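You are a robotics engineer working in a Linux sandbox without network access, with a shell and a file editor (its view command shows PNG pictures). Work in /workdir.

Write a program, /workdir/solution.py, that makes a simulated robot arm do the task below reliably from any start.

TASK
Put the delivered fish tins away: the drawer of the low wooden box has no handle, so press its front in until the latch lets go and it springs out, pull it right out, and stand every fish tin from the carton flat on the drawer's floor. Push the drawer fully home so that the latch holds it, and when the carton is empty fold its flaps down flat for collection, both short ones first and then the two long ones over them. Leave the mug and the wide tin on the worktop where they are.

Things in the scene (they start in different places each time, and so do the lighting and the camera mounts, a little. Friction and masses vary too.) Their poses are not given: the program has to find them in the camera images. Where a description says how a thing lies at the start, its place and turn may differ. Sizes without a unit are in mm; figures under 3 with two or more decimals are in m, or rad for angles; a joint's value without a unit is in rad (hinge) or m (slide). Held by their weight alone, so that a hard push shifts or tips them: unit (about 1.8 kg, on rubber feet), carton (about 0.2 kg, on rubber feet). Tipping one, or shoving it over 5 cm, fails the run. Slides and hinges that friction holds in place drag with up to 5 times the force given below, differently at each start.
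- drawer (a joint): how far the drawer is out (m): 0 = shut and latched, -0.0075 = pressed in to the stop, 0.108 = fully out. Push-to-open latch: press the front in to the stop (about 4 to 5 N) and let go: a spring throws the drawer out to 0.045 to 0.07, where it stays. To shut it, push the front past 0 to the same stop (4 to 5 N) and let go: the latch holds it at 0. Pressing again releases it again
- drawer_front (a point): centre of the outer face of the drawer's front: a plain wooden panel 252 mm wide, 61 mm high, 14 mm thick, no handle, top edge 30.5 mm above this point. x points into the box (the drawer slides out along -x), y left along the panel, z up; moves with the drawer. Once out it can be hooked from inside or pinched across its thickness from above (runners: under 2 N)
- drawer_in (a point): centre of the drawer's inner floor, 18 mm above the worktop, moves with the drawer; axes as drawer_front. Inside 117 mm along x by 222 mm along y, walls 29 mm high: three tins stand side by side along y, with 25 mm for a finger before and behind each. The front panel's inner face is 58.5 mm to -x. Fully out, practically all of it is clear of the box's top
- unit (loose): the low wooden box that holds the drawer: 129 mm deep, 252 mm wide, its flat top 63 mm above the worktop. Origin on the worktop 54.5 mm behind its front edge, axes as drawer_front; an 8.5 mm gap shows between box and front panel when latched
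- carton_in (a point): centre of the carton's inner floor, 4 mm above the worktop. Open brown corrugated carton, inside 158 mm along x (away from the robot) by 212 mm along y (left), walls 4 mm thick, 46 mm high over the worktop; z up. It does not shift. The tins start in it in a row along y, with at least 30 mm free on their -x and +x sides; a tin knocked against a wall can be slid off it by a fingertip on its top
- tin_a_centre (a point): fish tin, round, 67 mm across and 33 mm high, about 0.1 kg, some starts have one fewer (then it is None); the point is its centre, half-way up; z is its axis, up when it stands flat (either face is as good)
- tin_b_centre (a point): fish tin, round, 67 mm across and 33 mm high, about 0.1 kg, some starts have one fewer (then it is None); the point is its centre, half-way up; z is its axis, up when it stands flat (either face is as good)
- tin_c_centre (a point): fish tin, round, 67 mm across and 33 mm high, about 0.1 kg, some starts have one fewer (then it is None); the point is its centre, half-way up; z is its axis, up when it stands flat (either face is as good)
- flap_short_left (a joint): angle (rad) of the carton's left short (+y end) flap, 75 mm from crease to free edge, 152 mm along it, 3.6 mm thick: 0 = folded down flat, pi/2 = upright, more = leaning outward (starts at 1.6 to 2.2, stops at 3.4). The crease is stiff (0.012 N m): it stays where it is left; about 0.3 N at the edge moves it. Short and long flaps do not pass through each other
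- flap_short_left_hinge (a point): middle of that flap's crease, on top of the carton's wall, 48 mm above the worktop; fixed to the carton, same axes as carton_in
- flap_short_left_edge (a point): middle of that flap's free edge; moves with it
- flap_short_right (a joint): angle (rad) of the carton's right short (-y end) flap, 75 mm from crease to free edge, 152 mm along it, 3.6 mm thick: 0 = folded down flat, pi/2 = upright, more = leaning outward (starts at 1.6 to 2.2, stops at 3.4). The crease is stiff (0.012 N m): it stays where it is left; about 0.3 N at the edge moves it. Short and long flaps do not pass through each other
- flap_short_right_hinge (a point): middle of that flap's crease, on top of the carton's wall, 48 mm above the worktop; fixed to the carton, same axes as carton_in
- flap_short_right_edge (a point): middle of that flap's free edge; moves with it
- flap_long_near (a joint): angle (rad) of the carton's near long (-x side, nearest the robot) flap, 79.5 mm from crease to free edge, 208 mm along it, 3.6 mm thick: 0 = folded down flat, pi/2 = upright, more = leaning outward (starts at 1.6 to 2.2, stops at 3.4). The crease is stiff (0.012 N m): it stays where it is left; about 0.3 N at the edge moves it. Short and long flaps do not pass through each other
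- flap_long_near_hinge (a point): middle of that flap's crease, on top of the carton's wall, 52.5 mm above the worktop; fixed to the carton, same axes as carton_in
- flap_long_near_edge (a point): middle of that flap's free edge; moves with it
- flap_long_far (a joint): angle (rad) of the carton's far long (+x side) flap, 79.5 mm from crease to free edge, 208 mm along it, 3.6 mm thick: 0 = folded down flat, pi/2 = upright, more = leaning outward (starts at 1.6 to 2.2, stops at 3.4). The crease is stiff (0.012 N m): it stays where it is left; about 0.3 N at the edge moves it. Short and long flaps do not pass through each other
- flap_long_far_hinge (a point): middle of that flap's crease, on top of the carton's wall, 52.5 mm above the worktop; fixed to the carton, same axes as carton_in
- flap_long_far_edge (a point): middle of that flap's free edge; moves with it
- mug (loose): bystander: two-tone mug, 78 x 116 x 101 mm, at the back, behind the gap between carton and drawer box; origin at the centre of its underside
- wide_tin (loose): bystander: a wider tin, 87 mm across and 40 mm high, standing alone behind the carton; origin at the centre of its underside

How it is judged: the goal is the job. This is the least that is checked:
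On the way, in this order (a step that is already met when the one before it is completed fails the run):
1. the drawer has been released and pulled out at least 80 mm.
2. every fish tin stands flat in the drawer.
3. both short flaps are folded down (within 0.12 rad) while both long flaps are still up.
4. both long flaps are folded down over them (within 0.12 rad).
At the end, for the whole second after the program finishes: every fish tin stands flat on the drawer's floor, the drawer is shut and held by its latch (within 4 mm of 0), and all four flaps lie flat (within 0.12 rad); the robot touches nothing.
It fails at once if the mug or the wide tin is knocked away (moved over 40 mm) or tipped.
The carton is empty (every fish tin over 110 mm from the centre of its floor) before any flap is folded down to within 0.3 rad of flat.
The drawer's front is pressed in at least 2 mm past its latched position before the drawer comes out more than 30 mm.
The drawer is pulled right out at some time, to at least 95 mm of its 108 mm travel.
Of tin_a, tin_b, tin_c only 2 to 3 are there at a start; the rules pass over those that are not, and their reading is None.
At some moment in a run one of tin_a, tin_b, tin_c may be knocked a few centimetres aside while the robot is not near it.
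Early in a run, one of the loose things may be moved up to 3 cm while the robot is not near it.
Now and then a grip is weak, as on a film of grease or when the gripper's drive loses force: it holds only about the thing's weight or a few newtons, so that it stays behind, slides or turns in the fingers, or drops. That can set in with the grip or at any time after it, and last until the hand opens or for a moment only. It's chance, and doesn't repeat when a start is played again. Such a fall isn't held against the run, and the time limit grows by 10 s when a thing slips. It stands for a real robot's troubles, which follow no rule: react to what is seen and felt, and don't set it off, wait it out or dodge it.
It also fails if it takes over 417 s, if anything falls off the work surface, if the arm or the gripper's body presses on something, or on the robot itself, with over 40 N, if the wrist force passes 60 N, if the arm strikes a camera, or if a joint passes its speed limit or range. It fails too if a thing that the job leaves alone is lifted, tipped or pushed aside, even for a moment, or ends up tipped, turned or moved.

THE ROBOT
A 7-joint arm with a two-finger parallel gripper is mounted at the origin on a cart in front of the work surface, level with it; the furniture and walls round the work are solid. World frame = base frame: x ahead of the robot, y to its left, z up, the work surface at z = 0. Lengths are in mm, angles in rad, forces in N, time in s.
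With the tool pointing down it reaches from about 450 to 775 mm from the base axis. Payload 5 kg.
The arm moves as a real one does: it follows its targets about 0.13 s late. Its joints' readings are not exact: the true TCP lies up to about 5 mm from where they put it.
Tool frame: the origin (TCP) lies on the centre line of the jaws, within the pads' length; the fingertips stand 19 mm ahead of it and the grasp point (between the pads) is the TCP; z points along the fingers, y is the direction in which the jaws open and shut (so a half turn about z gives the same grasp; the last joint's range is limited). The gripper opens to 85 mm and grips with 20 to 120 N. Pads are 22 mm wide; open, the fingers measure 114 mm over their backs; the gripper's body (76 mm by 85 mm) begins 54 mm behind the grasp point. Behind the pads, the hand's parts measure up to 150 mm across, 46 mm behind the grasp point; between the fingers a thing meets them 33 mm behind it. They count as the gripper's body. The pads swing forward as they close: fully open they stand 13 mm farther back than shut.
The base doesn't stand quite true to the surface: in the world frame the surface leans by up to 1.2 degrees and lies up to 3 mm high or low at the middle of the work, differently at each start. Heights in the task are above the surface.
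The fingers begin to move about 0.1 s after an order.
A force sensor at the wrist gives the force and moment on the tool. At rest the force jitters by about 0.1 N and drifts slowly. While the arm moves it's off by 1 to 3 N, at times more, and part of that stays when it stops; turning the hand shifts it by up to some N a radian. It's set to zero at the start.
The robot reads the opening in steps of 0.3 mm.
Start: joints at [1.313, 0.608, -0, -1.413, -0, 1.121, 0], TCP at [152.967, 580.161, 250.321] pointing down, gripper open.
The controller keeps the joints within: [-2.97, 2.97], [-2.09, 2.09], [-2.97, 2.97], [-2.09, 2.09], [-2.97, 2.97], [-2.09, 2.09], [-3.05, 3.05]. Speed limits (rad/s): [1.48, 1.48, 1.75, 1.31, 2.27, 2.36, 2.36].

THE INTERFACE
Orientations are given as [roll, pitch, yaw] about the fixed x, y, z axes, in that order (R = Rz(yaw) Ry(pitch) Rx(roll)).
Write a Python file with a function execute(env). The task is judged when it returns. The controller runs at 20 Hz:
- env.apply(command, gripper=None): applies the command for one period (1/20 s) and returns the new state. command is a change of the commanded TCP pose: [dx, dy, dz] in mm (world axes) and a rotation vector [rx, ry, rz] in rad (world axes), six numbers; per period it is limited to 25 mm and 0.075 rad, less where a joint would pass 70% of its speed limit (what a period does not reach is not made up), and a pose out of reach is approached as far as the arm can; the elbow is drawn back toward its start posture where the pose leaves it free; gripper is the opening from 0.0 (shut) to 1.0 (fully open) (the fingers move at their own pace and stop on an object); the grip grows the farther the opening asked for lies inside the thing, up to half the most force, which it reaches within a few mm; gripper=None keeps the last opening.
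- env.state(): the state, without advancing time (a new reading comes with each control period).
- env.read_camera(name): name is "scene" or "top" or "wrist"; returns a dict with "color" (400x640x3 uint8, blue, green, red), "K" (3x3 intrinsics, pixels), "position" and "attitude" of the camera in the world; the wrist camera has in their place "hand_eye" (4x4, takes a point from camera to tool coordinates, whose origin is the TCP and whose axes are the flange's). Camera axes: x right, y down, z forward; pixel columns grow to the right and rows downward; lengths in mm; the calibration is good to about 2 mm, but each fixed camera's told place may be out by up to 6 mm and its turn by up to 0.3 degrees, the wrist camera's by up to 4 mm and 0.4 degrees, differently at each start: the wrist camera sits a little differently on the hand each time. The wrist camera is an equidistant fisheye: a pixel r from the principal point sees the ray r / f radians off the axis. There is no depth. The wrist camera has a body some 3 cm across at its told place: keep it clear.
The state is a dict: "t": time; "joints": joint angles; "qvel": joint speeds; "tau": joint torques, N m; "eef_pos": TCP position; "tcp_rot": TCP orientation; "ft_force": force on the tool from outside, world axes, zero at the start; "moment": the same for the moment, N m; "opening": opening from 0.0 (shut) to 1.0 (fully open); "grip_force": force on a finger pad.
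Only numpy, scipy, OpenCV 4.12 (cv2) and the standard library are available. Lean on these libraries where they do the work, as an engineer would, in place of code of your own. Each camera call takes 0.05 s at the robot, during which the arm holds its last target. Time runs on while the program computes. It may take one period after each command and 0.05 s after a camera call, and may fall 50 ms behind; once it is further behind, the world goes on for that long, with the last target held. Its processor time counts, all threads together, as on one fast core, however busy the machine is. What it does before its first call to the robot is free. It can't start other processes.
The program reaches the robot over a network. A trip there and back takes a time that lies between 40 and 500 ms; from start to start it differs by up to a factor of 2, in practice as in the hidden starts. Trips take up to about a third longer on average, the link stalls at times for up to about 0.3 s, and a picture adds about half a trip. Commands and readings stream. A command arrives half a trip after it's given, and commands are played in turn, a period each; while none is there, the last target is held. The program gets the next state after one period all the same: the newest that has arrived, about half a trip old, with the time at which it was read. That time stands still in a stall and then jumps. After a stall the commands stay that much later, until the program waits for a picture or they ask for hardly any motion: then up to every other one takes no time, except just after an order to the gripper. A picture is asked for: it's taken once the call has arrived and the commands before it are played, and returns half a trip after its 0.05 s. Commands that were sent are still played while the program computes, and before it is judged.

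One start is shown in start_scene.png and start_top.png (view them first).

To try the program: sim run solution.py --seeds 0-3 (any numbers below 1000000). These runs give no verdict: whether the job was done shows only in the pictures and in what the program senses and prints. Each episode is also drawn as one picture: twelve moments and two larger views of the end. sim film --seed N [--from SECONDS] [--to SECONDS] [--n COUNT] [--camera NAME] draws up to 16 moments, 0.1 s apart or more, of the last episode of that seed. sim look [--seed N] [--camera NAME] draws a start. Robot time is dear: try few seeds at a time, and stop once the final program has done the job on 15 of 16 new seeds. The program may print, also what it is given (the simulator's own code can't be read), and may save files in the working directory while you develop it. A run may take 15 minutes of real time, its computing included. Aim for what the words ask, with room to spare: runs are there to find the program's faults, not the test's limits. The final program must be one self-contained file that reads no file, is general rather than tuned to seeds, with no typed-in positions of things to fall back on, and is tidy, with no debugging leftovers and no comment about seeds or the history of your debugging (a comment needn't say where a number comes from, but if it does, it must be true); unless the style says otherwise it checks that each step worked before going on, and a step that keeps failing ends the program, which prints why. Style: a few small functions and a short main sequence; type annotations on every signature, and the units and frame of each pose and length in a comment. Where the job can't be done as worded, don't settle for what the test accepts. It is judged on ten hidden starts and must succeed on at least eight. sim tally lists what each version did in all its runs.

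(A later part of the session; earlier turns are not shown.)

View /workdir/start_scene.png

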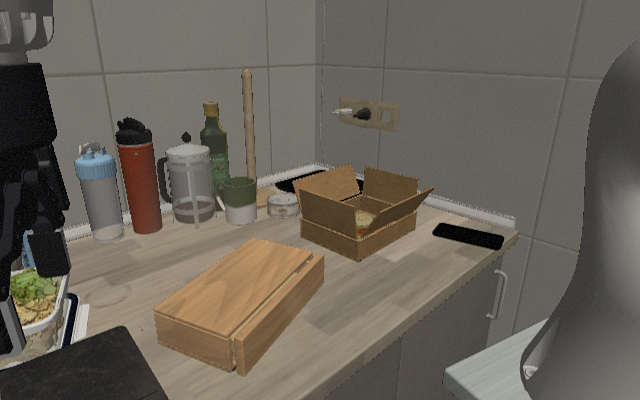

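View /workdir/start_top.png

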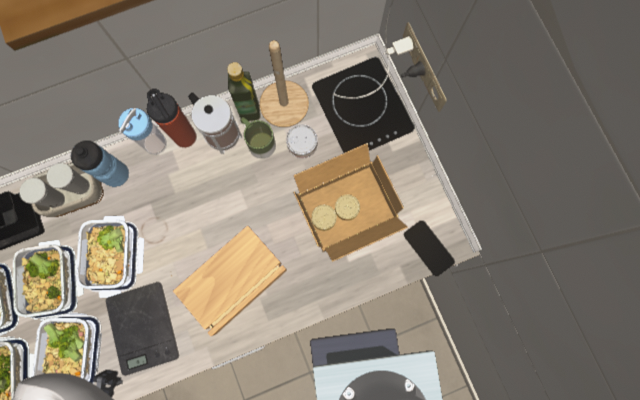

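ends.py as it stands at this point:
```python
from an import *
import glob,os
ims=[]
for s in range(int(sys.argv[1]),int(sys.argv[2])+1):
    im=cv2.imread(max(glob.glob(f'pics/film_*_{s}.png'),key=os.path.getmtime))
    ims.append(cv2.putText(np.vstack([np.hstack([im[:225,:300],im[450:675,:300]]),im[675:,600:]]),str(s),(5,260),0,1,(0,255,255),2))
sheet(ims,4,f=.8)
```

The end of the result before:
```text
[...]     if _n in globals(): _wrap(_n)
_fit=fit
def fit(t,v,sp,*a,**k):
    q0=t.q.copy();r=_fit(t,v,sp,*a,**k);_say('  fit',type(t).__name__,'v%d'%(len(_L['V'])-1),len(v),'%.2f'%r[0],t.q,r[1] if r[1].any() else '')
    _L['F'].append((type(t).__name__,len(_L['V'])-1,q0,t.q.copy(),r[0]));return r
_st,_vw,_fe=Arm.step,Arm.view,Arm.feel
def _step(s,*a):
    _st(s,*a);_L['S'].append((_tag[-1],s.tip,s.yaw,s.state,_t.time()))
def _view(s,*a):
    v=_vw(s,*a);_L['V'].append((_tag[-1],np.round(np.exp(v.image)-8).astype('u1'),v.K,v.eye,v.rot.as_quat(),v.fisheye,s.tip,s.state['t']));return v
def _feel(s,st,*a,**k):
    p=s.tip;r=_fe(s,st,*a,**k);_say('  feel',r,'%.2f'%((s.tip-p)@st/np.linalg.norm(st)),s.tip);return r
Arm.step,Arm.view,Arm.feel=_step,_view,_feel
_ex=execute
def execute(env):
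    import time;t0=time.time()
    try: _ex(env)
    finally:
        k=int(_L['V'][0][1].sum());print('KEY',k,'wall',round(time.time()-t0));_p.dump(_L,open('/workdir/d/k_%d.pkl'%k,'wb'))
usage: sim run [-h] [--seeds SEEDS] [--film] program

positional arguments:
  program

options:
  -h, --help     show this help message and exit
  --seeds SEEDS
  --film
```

```bash
cd /workdir && time sim run solution.py --seeds 108-111
```

```text
seed 108: ran (139.06 s, 0.96 s of it while the program computed)
  peaks (forces smoothed over 0.04 s; joint_speed as a share of its limit): {'wrist_N': 13.75, 'joint_speed': 0.59}
  printed:
    Done: tins put away, drawer latched, carton folded.
seed 109: ran (165.97 s, 0.91 s of it while the program computed)
  peaks (forces smoothed over 0.04 s; joint_speed as a share of its limit): {'wrist_N': 18.33, 'joint_speed': 0.64}
  printed:
    calibrate: the views of the unit disagree
    Done: tins put away, drawer latched, carton folded.
seed 110: ran (129.27 s, 1.14 s of it while the program computed)
  peaks (forces smoothed over 0.04 s; joint_speed as a share of its limit): {'wrist_N': 17.02, 'joint_speed': 0.61}
  printed:
    Done: tins put away, drawer latched, carton folded.
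seed 111: ran (133.77 s, 1.27 s of it while the program computed)
  peaks (forces smoothed over 0.04 s; joint_speed as a share of its limit): {'wrist_N': 18.55, 'joint_speed': 0.63}
  printed:
    Done: tins put away, drawer latched, carton folded.
seed 108 drawn, picture: /workdir/pics/film_54_108.png
seed 109 drawn, picture: /workdir/pics/film_54_109.png
seed 110 drawn, picture: /workdir/pics/film_54_110.png
seed 111 drawn, picture: /workdir/pics/film_54_111.png
4 run

real	9m24.931s
user	0m0.073s
sys	0m0.008s
```

```bash
cd /workdir && time sim run solution.py --seeds 112-115; python3 ends.py 108 115; sim tally | tail -1
```

View /workdir/pics/film_54_109.png

```text
seed 112: ran (153.03 s, 1.47 s of it while the program computed)
  peaks (forces smoothed over 0.04 s; joint_speed as a share of its limit): {'wrist_N': 12.09, 'joint_speed': 0.58}
  printed:
    Done: tins put away, drawer latched, carton folded.
seed 113: ran (158.38 s, 1.19 s of it while the program computed)
  peaks (forces smoothed over 0.04 s; joint_speed as a share of its limit): {'wrist_N': 13.5, 'joint_speed': 0.62}
  printed:
    calibrate: the views of the unit disagree
    Done: tins put away, drawer latched, carton folded.
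seed 114: ran (150.17 s, 1.09 s of it while the program computed)
  peaks (forces smoothed over 0.04 s; joint_speed as a share of its limit): {'wrist_N': 14.5, 'joint_speed': 0.6}
  printed:
    stow_tins: the grip does not hold the tin
    Done: tins put away, drawer latched, carton folded.
seed 115: ran (136.61 s, 0.95 s of it while the program computed)
  peaks (forces smoothed over 0.04 s; joint_speed as a share of its limit): {'wrist_N': 16.49, 'joint_speed': 0.6}
  printed:
    Done: tins put away, drawer latched, carton folded.
seed 112 drawn, picture: /workdir/pics/film_58_112.png
seed 113 drawn, picture: /workdir/pics/film_58_113.png
seed 114 drawn, picture: /workdir/pics/film_58_114.png
seed 115 drawn, picture: /workdir/pics/film_58_115.png
4 run
version 16, solution.py as it stands: 16 runs, on seeds 100-115; peak wrist force 21 N, highest fall 1 mm, largest shift of a thing to be left alone 0 mm

real	9m47.190s
user	0m0.062s
sys	0m0.012s
```

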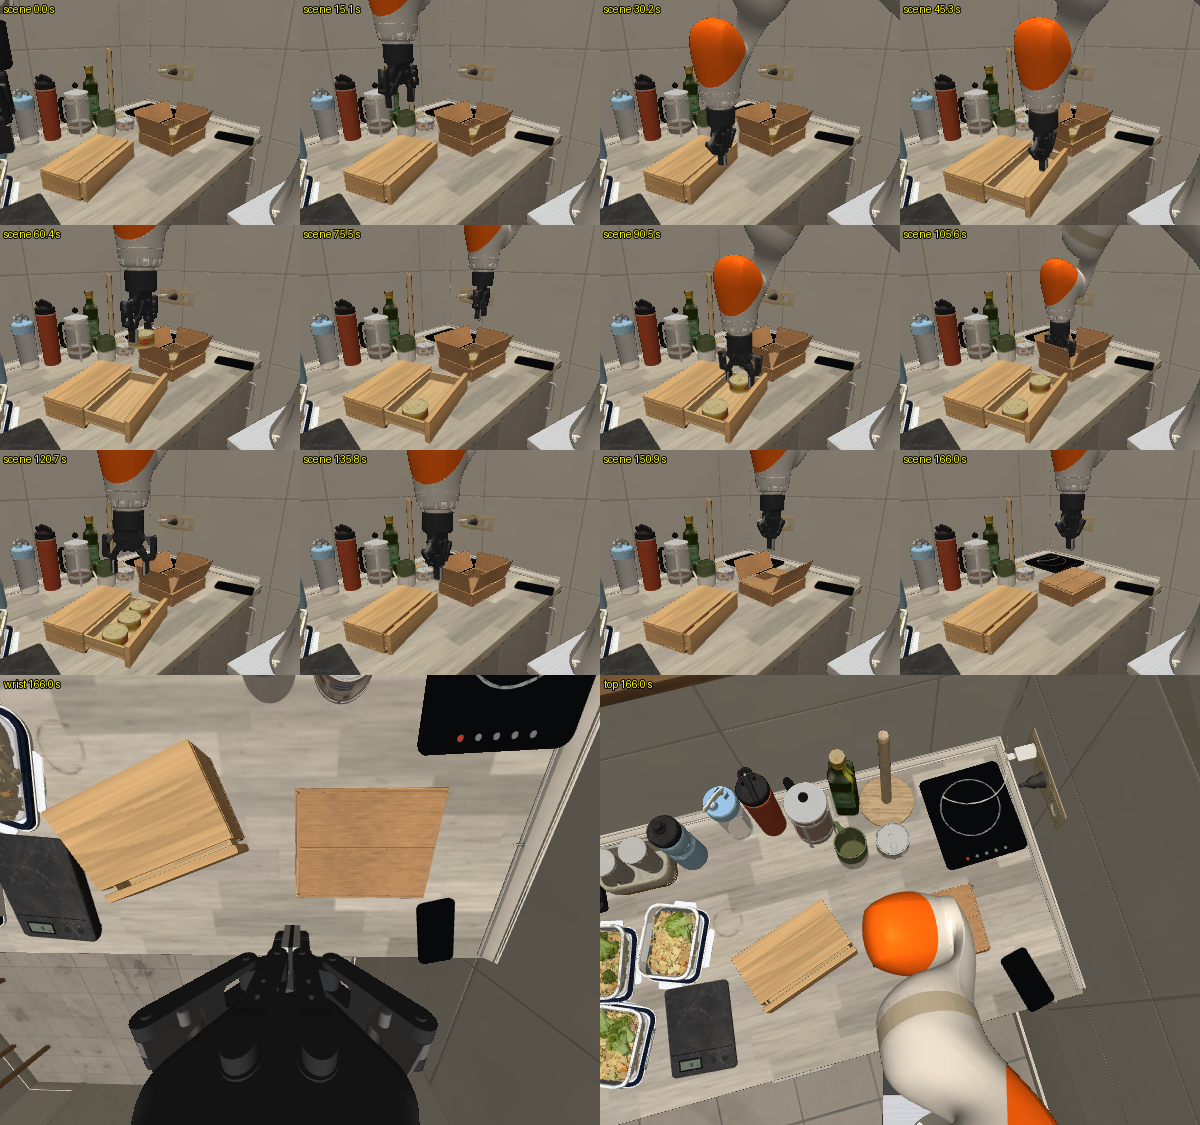

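```bash
cd /workdir && python3 -c "
import cv2,glob,os,numpy as np
T=[]
for s in range(100,116):
    im=cv2.imread(max(glob.glob(f'pics/film_*_{s}.png'),key=os.path.getmtime))
    a=cv2.resize(im[675:975,:600],(450,225)); b=np.hstack([im[510:675,20:245],im[510:675,920:1145]])
    T.append(cv2.putText(np.vstack([a,b]),str(s),(5,215),0,.8,(0,255,255),2))
cv2.imwrite('m.png',np.vstack([np.hstack(T[i:i+4]) for i in range(0,16,4)]))
"; md5sum solution.py; grep -n -i -E "seed|debug|open\(|pickle" solution.py
```

View /workdir/m.png

```text
f39b44729e47123fd0b6ccdef78ccac8  solution.py
```

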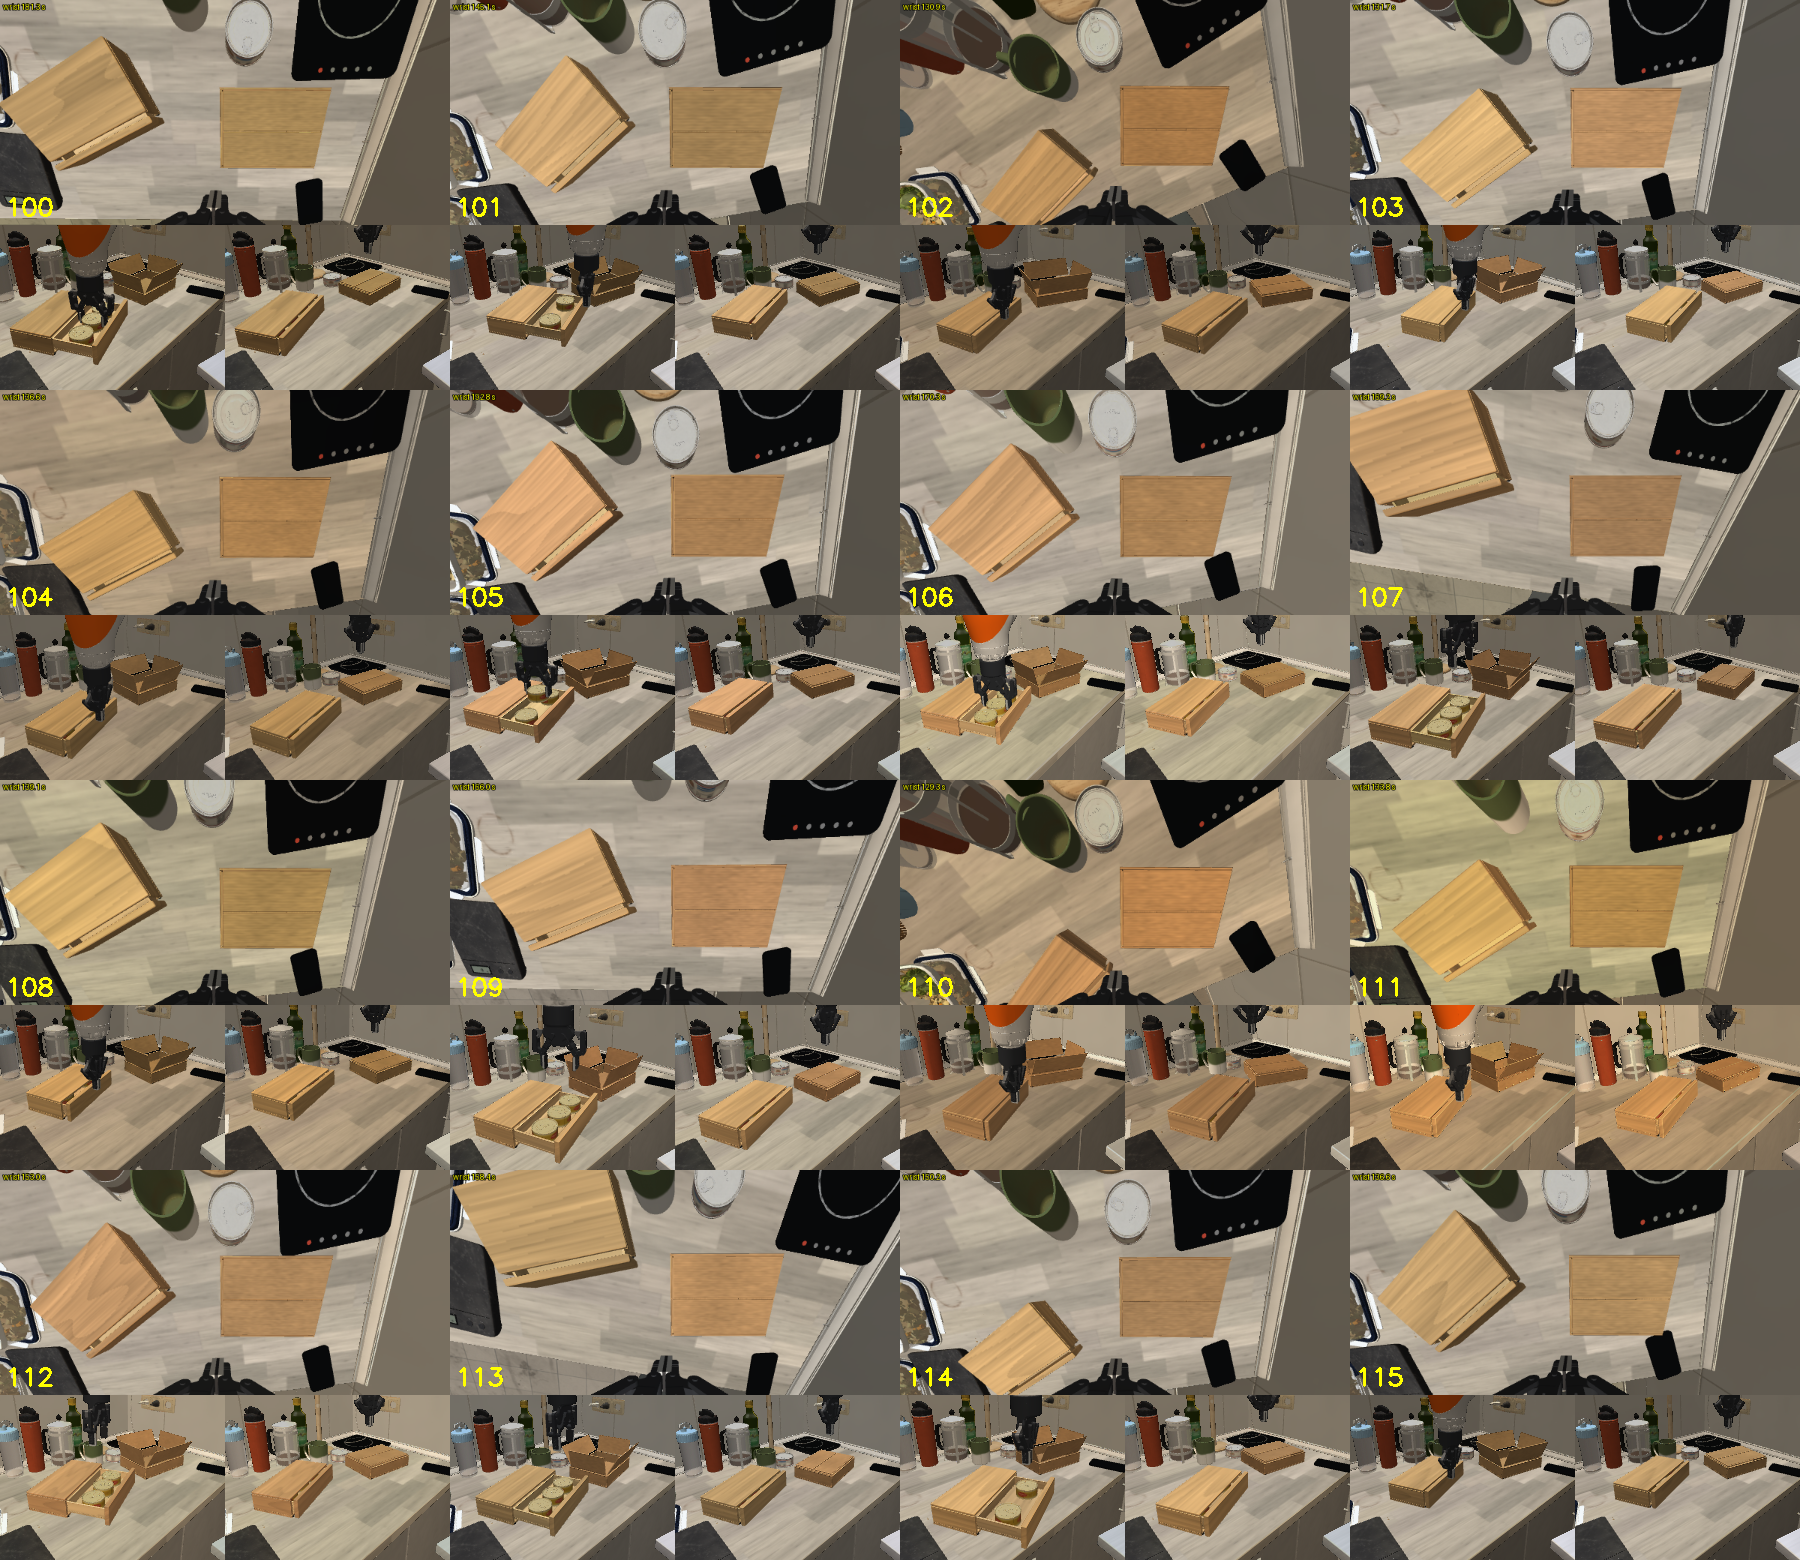

